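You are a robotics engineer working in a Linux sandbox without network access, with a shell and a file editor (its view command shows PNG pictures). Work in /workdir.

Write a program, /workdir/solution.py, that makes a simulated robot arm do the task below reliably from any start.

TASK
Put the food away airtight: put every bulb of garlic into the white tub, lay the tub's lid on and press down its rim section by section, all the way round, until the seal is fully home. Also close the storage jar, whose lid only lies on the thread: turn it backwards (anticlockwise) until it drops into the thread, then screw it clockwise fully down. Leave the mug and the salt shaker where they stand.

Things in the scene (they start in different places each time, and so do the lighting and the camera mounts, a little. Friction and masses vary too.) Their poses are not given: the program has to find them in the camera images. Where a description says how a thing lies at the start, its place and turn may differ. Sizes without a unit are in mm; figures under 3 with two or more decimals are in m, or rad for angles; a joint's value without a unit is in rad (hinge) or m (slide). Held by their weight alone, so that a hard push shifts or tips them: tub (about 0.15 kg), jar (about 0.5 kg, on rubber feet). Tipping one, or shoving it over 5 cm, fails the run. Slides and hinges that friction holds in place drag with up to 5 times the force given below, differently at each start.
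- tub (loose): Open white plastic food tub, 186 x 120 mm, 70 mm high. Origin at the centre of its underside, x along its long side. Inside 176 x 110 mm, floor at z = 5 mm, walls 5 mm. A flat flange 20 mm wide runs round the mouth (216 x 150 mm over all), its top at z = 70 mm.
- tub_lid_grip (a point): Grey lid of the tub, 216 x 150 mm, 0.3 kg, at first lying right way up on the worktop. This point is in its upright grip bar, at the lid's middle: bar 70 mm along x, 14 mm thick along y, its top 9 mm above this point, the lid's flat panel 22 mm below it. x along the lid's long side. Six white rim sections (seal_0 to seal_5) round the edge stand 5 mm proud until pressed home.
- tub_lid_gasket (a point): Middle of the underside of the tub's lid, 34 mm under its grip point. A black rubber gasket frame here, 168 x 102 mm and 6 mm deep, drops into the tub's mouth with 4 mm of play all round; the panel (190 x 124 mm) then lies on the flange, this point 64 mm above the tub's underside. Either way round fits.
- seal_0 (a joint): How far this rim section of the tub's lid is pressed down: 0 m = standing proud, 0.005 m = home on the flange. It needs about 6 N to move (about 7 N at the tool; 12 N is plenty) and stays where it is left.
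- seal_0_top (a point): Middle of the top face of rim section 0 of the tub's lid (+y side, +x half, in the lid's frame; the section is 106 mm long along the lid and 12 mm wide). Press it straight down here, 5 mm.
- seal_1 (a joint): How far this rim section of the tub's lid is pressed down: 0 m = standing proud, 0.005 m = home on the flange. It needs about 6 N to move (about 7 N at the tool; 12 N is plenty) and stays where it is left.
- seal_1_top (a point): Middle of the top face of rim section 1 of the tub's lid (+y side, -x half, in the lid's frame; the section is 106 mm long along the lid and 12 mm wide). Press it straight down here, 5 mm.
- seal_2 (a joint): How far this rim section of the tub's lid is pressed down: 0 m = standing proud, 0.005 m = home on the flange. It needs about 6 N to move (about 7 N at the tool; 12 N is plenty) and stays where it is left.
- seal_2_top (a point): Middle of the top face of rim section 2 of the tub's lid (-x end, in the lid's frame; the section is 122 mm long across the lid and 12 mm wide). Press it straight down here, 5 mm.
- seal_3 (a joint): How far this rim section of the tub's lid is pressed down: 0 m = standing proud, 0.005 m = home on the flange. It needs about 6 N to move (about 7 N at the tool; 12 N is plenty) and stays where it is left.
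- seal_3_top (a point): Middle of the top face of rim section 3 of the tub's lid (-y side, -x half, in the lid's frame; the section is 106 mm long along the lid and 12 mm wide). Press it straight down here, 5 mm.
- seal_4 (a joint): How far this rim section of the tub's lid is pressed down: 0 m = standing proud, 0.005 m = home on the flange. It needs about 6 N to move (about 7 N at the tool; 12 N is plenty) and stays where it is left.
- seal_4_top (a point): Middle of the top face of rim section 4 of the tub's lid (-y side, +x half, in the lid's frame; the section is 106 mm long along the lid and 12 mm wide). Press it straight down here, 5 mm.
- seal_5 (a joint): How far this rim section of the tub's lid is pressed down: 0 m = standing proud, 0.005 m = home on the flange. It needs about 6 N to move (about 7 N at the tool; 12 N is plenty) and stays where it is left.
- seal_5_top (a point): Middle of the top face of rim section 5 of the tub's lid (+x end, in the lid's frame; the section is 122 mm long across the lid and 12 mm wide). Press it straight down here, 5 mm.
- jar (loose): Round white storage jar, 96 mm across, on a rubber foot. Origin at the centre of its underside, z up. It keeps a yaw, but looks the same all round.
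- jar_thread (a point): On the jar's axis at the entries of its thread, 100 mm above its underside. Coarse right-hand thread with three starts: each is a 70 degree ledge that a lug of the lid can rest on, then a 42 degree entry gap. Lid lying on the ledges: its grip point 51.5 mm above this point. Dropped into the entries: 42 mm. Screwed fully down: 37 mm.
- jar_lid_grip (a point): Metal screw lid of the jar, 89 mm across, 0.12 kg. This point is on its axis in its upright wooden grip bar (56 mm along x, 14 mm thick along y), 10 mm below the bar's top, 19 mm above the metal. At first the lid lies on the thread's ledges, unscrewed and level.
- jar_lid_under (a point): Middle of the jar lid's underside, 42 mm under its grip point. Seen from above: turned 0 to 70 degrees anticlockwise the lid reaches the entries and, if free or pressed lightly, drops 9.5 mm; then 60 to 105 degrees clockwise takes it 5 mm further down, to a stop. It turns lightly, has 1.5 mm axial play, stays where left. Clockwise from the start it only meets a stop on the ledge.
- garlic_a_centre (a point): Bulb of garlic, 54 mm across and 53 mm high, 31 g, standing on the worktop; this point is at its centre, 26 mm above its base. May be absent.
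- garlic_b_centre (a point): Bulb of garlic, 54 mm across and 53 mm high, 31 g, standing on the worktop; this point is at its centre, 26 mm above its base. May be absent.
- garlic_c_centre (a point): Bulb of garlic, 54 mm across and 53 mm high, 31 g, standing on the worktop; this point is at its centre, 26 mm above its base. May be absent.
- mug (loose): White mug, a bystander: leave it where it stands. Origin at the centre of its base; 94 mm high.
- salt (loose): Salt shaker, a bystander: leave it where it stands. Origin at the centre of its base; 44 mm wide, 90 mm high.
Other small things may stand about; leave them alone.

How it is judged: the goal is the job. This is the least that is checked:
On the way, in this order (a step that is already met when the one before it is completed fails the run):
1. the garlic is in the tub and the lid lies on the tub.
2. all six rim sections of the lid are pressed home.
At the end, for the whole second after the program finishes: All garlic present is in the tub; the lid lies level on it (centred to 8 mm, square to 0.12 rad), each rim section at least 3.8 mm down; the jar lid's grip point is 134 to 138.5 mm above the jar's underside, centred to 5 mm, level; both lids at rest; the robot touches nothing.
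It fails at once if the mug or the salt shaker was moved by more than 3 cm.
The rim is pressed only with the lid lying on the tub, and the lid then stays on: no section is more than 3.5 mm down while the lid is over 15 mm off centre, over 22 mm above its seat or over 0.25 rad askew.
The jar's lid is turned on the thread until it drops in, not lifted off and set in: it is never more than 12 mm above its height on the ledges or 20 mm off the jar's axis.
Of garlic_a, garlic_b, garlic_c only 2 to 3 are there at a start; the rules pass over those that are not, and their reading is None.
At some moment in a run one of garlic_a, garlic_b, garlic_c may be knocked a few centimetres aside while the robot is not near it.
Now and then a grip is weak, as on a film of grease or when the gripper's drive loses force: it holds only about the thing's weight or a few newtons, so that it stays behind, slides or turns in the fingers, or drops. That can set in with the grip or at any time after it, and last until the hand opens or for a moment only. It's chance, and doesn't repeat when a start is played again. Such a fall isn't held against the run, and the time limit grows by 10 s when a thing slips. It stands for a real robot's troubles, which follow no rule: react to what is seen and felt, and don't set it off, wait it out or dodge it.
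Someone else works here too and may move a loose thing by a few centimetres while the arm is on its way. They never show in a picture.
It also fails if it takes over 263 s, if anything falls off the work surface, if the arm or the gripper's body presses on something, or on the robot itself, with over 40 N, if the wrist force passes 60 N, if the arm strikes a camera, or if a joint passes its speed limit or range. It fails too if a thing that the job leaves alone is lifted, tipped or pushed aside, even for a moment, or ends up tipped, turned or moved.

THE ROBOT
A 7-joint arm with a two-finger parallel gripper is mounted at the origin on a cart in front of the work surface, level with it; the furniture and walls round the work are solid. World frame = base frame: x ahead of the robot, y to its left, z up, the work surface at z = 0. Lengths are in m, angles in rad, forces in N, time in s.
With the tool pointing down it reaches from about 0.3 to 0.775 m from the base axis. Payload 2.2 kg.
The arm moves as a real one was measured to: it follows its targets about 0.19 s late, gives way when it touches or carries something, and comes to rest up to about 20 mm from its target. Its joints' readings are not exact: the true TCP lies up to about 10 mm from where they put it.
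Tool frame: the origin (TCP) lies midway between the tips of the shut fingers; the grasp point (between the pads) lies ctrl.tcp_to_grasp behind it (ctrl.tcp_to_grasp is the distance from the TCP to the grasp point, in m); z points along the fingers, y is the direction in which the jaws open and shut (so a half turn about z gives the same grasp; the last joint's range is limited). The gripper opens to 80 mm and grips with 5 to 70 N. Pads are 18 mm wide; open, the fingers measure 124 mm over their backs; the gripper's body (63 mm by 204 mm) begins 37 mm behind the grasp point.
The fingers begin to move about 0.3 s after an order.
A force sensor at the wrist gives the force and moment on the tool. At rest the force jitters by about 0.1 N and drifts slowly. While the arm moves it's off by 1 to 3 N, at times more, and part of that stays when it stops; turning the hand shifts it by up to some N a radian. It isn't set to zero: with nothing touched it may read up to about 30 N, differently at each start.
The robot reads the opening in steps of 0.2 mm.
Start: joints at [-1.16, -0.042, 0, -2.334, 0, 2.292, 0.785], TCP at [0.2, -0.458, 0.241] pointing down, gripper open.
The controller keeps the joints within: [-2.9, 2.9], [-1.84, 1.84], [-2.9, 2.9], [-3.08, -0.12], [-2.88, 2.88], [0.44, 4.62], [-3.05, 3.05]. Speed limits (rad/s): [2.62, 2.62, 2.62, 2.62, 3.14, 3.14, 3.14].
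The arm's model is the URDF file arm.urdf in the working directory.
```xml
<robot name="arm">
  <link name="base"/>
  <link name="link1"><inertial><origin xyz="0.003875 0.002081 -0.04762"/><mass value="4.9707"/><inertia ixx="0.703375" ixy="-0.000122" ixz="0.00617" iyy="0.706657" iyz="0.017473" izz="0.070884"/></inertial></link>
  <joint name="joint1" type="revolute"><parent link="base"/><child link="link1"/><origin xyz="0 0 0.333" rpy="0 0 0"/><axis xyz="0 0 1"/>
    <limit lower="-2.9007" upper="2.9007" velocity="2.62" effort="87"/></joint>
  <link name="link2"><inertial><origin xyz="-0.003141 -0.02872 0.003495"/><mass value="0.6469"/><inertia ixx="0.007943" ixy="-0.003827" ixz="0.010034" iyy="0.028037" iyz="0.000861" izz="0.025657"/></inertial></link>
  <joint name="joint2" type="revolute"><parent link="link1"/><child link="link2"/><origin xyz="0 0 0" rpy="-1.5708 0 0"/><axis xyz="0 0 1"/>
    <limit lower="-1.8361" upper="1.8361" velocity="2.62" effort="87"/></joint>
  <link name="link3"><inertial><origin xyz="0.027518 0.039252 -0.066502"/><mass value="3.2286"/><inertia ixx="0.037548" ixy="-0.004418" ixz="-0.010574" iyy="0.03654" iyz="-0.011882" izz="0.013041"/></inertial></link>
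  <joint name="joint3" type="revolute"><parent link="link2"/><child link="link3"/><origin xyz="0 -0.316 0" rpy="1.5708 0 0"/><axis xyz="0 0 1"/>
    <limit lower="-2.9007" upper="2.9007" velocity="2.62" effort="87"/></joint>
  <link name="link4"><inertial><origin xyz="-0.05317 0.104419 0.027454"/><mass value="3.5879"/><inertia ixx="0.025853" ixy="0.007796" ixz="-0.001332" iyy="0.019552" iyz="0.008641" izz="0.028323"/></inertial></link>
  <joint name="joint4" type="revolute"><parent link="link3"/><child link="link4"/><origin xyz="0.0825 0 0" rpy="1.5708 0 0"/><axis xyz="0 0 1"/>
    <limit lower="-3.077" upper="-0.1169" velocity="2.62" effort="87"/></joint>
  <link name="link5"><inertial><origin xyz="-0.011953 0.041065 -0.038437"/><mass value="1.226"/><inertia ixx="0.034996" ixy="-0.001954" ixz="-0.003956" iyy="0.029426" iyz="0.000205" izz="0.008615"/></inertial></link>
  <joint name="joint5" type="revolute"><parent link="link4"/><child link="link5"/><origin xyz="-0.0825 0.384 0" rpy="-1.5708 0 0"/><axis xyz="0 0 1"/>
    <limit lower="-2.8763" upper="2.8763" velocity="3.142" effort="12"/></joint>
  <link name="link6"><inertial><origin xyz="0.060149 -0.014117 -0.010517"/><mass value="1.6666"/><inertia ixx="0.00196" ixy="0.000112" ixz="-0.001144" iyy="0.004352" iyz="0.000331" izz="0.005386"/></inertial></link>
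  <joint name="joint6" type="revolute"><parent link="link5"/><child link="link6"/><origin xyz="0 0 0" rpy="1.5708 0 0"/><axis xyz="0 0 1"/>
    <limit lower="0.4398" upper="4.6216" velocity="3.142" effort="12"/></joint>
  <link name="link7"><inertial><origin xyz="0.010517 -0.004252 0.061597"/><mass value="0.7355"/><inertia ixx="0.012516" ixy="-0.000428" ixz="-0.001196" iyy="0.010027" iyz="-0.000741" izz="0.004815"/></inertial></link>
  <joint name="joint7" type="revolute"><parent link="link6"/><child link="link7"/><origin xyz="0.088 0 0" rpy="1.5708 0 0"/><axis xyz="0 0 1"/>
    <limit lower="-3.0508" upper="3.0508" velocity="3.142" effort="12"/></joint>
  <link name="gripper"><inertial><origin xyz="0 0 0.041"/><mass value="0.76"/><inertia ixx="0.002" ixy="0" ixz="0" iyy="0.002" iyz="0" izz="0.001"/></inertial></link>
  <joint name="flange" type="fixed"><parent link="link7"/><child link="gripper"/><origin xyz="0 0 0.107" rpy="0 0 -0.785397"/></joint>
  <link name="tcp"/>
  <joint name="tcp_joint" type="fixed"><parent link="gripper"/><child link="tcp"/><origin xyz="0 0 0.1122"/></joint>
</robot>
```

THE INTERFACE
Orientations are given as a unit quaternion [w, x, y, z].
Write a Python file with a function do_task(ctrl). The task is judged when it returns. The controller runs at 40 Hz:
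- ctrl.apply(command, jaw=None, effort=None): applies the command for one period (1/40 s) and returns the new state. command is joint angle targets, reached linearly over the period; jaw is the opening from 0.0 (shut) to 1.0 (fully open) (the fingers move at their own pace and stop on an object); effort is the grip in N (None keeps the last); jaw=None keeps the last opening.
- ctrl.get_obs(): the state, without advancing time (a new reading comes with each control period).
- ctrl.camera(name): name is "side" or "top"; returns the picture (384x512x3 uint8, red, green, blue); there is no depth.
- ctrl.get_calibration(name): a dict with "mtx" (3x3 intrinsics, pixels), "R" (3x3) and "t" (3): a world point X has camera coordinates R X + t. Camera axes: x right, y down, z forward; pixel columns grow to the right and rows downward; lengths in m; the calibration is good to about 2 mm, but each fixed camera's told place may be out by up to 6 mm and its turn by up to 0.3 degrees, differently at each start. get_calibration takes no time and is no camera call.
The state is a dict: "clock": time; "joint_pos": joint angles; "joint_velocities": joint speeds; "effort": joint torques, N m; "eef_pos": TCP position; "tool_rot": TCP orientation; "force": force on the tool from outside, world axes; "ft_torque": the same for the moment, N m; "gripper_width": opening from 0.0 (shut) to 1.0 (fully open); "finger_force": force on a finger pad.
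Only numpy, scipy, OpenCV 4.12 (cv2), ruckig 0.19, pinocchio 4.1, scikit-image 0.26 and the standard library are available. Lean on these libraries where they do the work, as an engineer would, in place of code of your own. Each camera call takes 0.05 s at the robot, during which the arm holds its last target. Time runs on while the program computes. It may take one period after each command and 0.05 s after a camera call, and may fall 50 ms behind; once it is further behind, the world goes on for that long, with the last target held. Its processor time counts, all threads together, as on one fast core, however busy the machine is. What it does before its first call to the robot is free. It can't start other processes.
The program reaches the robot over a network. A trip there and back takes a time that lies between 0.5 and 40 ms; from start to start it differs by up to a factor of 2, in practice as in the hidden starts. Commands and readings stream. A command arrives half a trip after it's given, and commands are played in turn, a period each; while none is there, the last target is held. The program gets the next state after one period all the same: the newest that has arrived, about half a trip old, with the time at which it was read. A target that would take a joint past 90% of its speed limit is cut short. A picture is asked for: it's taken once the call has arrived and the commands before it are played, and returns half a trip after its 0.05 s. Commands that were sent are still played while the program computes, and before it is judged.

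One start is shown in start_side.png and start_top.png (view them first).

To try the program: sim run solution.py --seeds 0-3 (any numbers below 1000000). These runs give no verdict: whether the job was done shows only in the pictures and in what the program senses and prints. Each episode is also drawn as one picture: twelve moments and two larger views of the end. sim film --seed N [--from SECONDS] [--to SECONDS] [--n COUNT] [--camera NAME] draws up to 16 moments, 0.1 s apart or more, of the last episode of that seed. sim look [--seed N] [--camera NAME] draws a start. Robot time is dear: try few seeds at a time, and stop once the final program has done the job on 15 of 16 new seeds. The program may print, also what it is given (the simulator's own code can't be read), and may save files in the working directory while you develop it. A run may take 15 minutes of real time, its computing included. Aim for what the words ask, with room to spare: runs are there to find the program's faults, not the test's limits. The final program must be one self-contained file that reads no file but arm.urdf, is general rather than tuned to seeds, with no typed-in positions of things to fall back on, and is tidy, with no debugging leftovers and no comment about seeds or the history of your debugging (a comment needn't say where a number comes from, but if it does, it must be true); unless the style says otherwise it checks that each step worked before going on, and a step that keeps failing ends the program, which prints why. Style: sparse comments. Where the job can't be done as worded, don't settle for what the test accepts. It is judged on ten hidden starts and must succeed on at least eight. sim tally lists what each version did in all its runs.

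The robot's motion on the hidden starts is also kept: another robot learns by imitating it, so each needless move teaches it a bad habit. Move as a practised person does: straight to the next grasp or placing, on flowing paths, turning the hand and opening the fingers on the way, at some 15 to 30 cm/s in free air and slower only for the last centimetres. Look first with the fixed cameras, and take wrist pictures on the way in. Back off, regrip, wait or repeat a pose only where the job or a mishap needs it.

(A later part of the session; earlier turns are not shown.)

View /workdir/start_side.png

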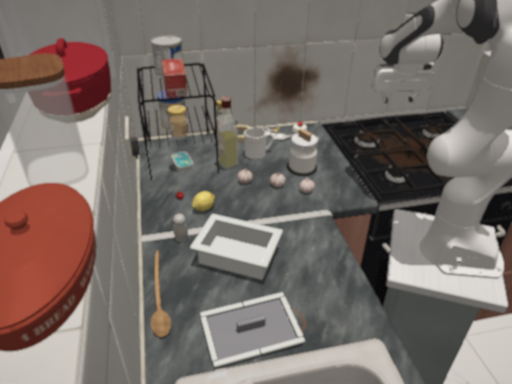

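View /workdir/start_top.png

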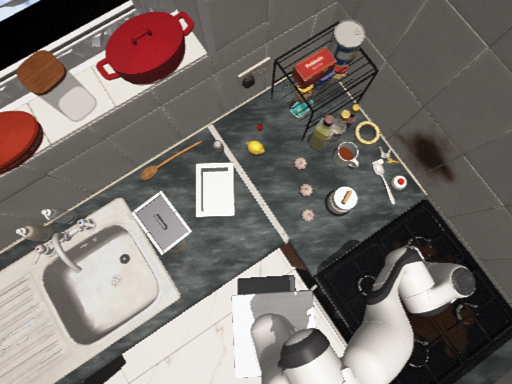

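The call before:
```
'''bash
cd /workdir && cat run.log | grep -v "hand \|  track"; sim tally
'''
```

```text
seed 4: ran (44.19 s, 0.29 s of it while the program computed)
  peaks (forces smoothed over 0.04 s; joint_speed as a share of its limit): {'wrist_N': 43.31, 'joint_speed': 0.7}
  printed:
      jar [  -1.1    0.     0.  -185.9] 0.83 0.71 1.0
    jar touch 3.2333 0.13150605899388274 0.1325
    jar entry 4.5917 -0.009069201654802156 0.2857433953183601
    jar end 6.3917 True -0.005166748177969818 -1.3849125487695508 [np.float64(0.6874112416355178)] 0.2059565139500947
    grasp 7.1417 [ 0.4424575 -0.1027766] -0.9162978572970233 [0. 0.] 0.01050820873401895
      garlic side 8.24 [0.9 1.2]
    put 12.1333 0.055 0.052 True 0.042497609892579245 0.051105590062111794
    grasp 12.5333 [ 0.54459574 -0.10290251] -0.9162978572970233 [0. 0.] 0.011030381744858054
      garlic top 13.06 [-0.   0.1]
      garlic side 13.85 [1.3 1.1]
    put 17.4417 -0.055 0.052 True 0.042306396629579024 0.05017639751552795
    grasp 17.8417 [ 0.6472191  -0.13425654] -0.130899693899575 [0. 0.] 0.012444112214335402
      garlic top 18.4 [0.1 0. ]
      garlic side 19.19 [-0.9  5.5]
    put 23.1083 0.0 0.052 True 0.0436774794110885 0.04980472049689441
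      lid gaps [0.06  0.06  0.051 0.051 0.065 0.065]
    lid grip 26.1333 [-0.00019606  0.00068718 -0.02098711] 0.013566211180124224
      held 28.3667 [-1.7  0.9  0.  -5.3  5.1  5.3] 0.91 0.47
    lid seat 29.5917 0.095 -0.0009068476614281507 [ 1.12672249e+00  5.17580653e-01  4.63148758e+00  2.79773628e-01
     -3.24009555e-01  1.15508214e-03]
    seal bad 35.0583 0.0795 0.00297714716071501 40.05000000000001
    seal bad 38.7667 0.0795 0.0029609498028599496 40.43524967329409
    seal bad 42.35 0.0795 0.0029788672107252806 40.240049256160894
    Stopped: rim section 4 would not go home
    LOGKEY 07488013
seed 5: ran (44.29 s, 0.32 s of it while the program computed)
  peaks (forces smoothed over 0.04 s; joint_speed as a share of its limit): {'wrist_N': 42.92, 'joint_speed': 0.6}
  printed:
      jar [ -0.2   0.3   0.  -87.3] 0.76 0.75 1.0
    jar touch 3.3583 0.1225017678751423 0.12300000000000001
    jar entry 4.8833 -0.00011437452695312045 0.41839141466478846
    jar end 7.3583 True -0.004932871160032715 -1.9868172517925295 [np.float64(1.2687874770386118)] -0.08214295506035846
    grasp 8.0833 [ 0.43026109 -0.13500743] -0.39269908169872436 [0. 0.] 0.013346006551194986
      garlic top 8.52 [0.1 0.3]
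      garlic side 9.3 [-0.9 -6.1]
    put 13.5167 0.055 0.052 True 0.04201385124991558 0.04980472049689441
    grasp 13.9167 [ 0.54493794 -0.15192055] -0.13089969389957523 [0. 0.] 0.013831472369909769
      garlic top 14.62 [0.  0.1]
      garlic side 15.42 [ 1.  -5.7]
    put 19.3583 -0.055 0.052 True 0.04194452964065312 0.05129142857142857
    grasp 19.7583 [ 0.65861875 -0.11016754] 0.0 [0. 0.] 0.011603757055097433
      garlic top 20.29 [-0.  0.]
      garlic side 21.07 [ 1.1 -6.6]
    put 24.8583 0.0 0.052 True 0.0433804464947099 0.05129142857142857
      lid gaps [0.093 0.093 0.083 0.083 0.079 0.079]
    lid grip 27.925 [-0.0002431   0.00047435 -0.02196768] 0.013566211180124224
      held 30.3083 [-5.4  3.1 -0.1 -3.6 11.3 11. ] 0.88 0.42
    lid seat 31.5833 0.112 0.0019562495973269173 [ 0.580035   -0.65298153  4.34224537 -0.5033133  -0.55090452 -0.03267112]
    seal bad 35.4667 0.08047893560752925 0.0036577413275411114 40.05000000000001
    seal bad 38.825 0.08047893560752925 0.0036482918753245885 40.065418911763274
    seal bad 42.3333 0.08047893560752925 0.0038171313152704917 40.068868811352004
    Stopped: rim section 1 would not go home
    LOGKEY 05922150
seed 6: ran (46.77 s, 0.31 s of it while the program computed)
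  peaks (forces smoothed over 0.04 s; joint_speed as a share of its limit): {'wrist_N': 43.03, 'joint_speed': 0.29}; upsets: ['garlic_a knocked at 20.6 s']
  printed:
      jar [-0.3 -0.5  0.  56.1] 0.74 0.78 1.0
    jar touch 3.1417 0.12215591785703594 0.12300000000000001
    jar entry 4.85 -3.877322235329439e-05 0.5614892791201054
    jar end 6.75 True -0.004177834366770869 -1.4689044897054135 [np.float64(1.1534189730572821)] 0.2208470067615842
    grasp 7.5 [ 0.42347555 -0.1581481 ] -1.9634954084936207 [ 0. -0.] 0.01118562441426383
      garlic side 8.55 [-2.7  3.2]
    put 13.0167 -0.055 0.052 True 0.04206867546887436 0.05091975155279503
    grasp 13.4167 [ 0.55174316 -0.16427603] 0.0 [0. 0.] 0.01381148748454162
      garlic top 14.53 [ 0.  -0.1]
      garlic side 15.32 [-2.8  3.1]
    put 19.5333 0.055 0.052 True 0.04193440801810126 0.050548074534161484
    grasp 19.9333 [ 0.66572923 -0.13431868] -0.13089969389957523 [0. 0.] 0.01366491373986008
      garlic top 20.92 [0. 0.]
      garlic side 21.71 [-3.8  3.3]
    put 26.0 0.0 0.052 True 0.043183795893692464 0.05091975155279503
      lid gaps [0.018 0.018 0.013 0.013 0.021 0.023]
    lid grip 28.775 [-6.31398422e-05 -1.58209631e-04 -2.09775089e-02] 0.013566211180124224
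      held 30.7667 [ 0.2 -1.2  0.1  3.3  4.3 -9.4] 0.9 0.53
    lid seat 31.9167 0.095 -0.0005750563805355796 [ 6.03543614e-01  1.76258916e+00  4.80319563e+00 -5.15752211e-02
     -5.98048520e-03 -2.73468448e-03]
    seal bad 37.425 0.0795 0.00417769761920421 40.05000000000001
    seal bad 41.0583 0.0795 0.004122576883054674 40.19767844268463
    seal bad 44.9167 0.0795 0.004148765707110411 40.04825883201347
    Stopped: rim section 4 would not go home
    LOGKEY 01852702
seed 7: ran (41.24 s, 0.28 s of it while the program computed)
  peaks (forces smoothed over 0.04 s; joint_speed as a share of its limit): {'wrist_N': 41.66, 'joint_speed': 0.51}
  printed:
      jar [-1.3  0.4  0.  98.8] 0.78 0.68 1.0
    jar touch 3.2833 0.1224215459163191 0.12300000000000001
    jar entry 5.2083 -2.220841891881209e-05 0.7400157553496776
    jar end 7.6333 True -0.005025734009697816 -1.9436819004648784 [np.float64(1.2255156355747094)] 0.0650312557499302
    grasp 8.3583 [ 0.45249827 -0.11478887] -0.7853981633974483 [0. 0.] 0.011621528247929152
      garlic side 9.38 [0.7 0.2]
    put 13.275 -0.04 0.052 True 0.04241503801379584 0.05203478260869565
    grasp 13.675 [ 0.53975695 -0.15938112] 0.6544984694978737 [-0.  0.] 0.010955206235770992
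      garlic top 14.26 [0.1 0.1]
      garlic side 15.04 [-0.2 -0.7]
    put 18.9417 0.04 0.052 True 0.043462078632801396 0.050548074534161484
      lid gaps [0.05  0.05  0.041 0.041 0.059 0.059]
    lid grip 21.875 [ 0.00023224  0.00020833 -0.020254  ] 0.013566211180124224
      held 23.9917 [  1.4  -0.    0.2   6.8   5.8 -12. ] 0.91 0.54
    lid seat 25.1417 0.095 -0.0004583453320191194 [ 1.04701093  1.37851134  4.38306661 -0.00463698 -0.13689385  0.0305398 ]
    seal 27.7 81.3 4.5 11.9 15.3
    seal bad 32.2167 0.0795 0.0031760119568707973 40.44514069144692
    seal bad 35.7667 0.0795 0.003284053189530345 40.436723626465756
    seal bad 39.4167 0.0795 0.0034924639917111727 40.03375521869457
    Stopped: rim section 5 would not go home
    LOGKEY 02448968
seed 4 drawn, picture: /workdir/pics/film_30_4.png
seed 5 drawn, picture: /workdir/pics/film_30_5.png
seed 6 drawn, picture: /workdir/pics/film_30_6.png
seed 7 drawn, picture: /workdir/pics/film_30_7.png
4 run
version 1, cap.py: 2 runs, on seeds 0-1; peak wrist force 0 N, highest fall 0 mm, largest shift of a thing to be left alone 0 mm
version 2, cap.py: 18 runs, on seeds 2-19; peak wrist force 0 N, highest fall 0 mm, largest shift of a thing to be left alone 0 mm
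version 3, ex1.py: 1 runs, on seeds 0; peak wrist force 2 N, highest fall 0 mm, largest shift of a thing to be left alone 0 mm
version 4, dev_run.py: 1 runs, on seeds 0; peak wrist force 20 N, highest fall 5 mm, largest shift of a thing to be left alone 0 mm
version 5, dev_run.py: 2 runs, on seeds 0-1; peak wrist force 26 N, highest fall 11 mm, largest shift of a thing to be left alone 0 mm
version 6, dev_run.py: 2 runs, on seeds 2-3; peak wrist force 27 N, highest fall 9 mm, largest shift of a thing to be left alone 0 mm
version 7, dev_run.py: 4 runs, on seeds 4-7; peak wrist force 43 N, highest fall 14 mm, largest shift of a thing to be left alone 0 mm
The program as it stands hasn't run.
```

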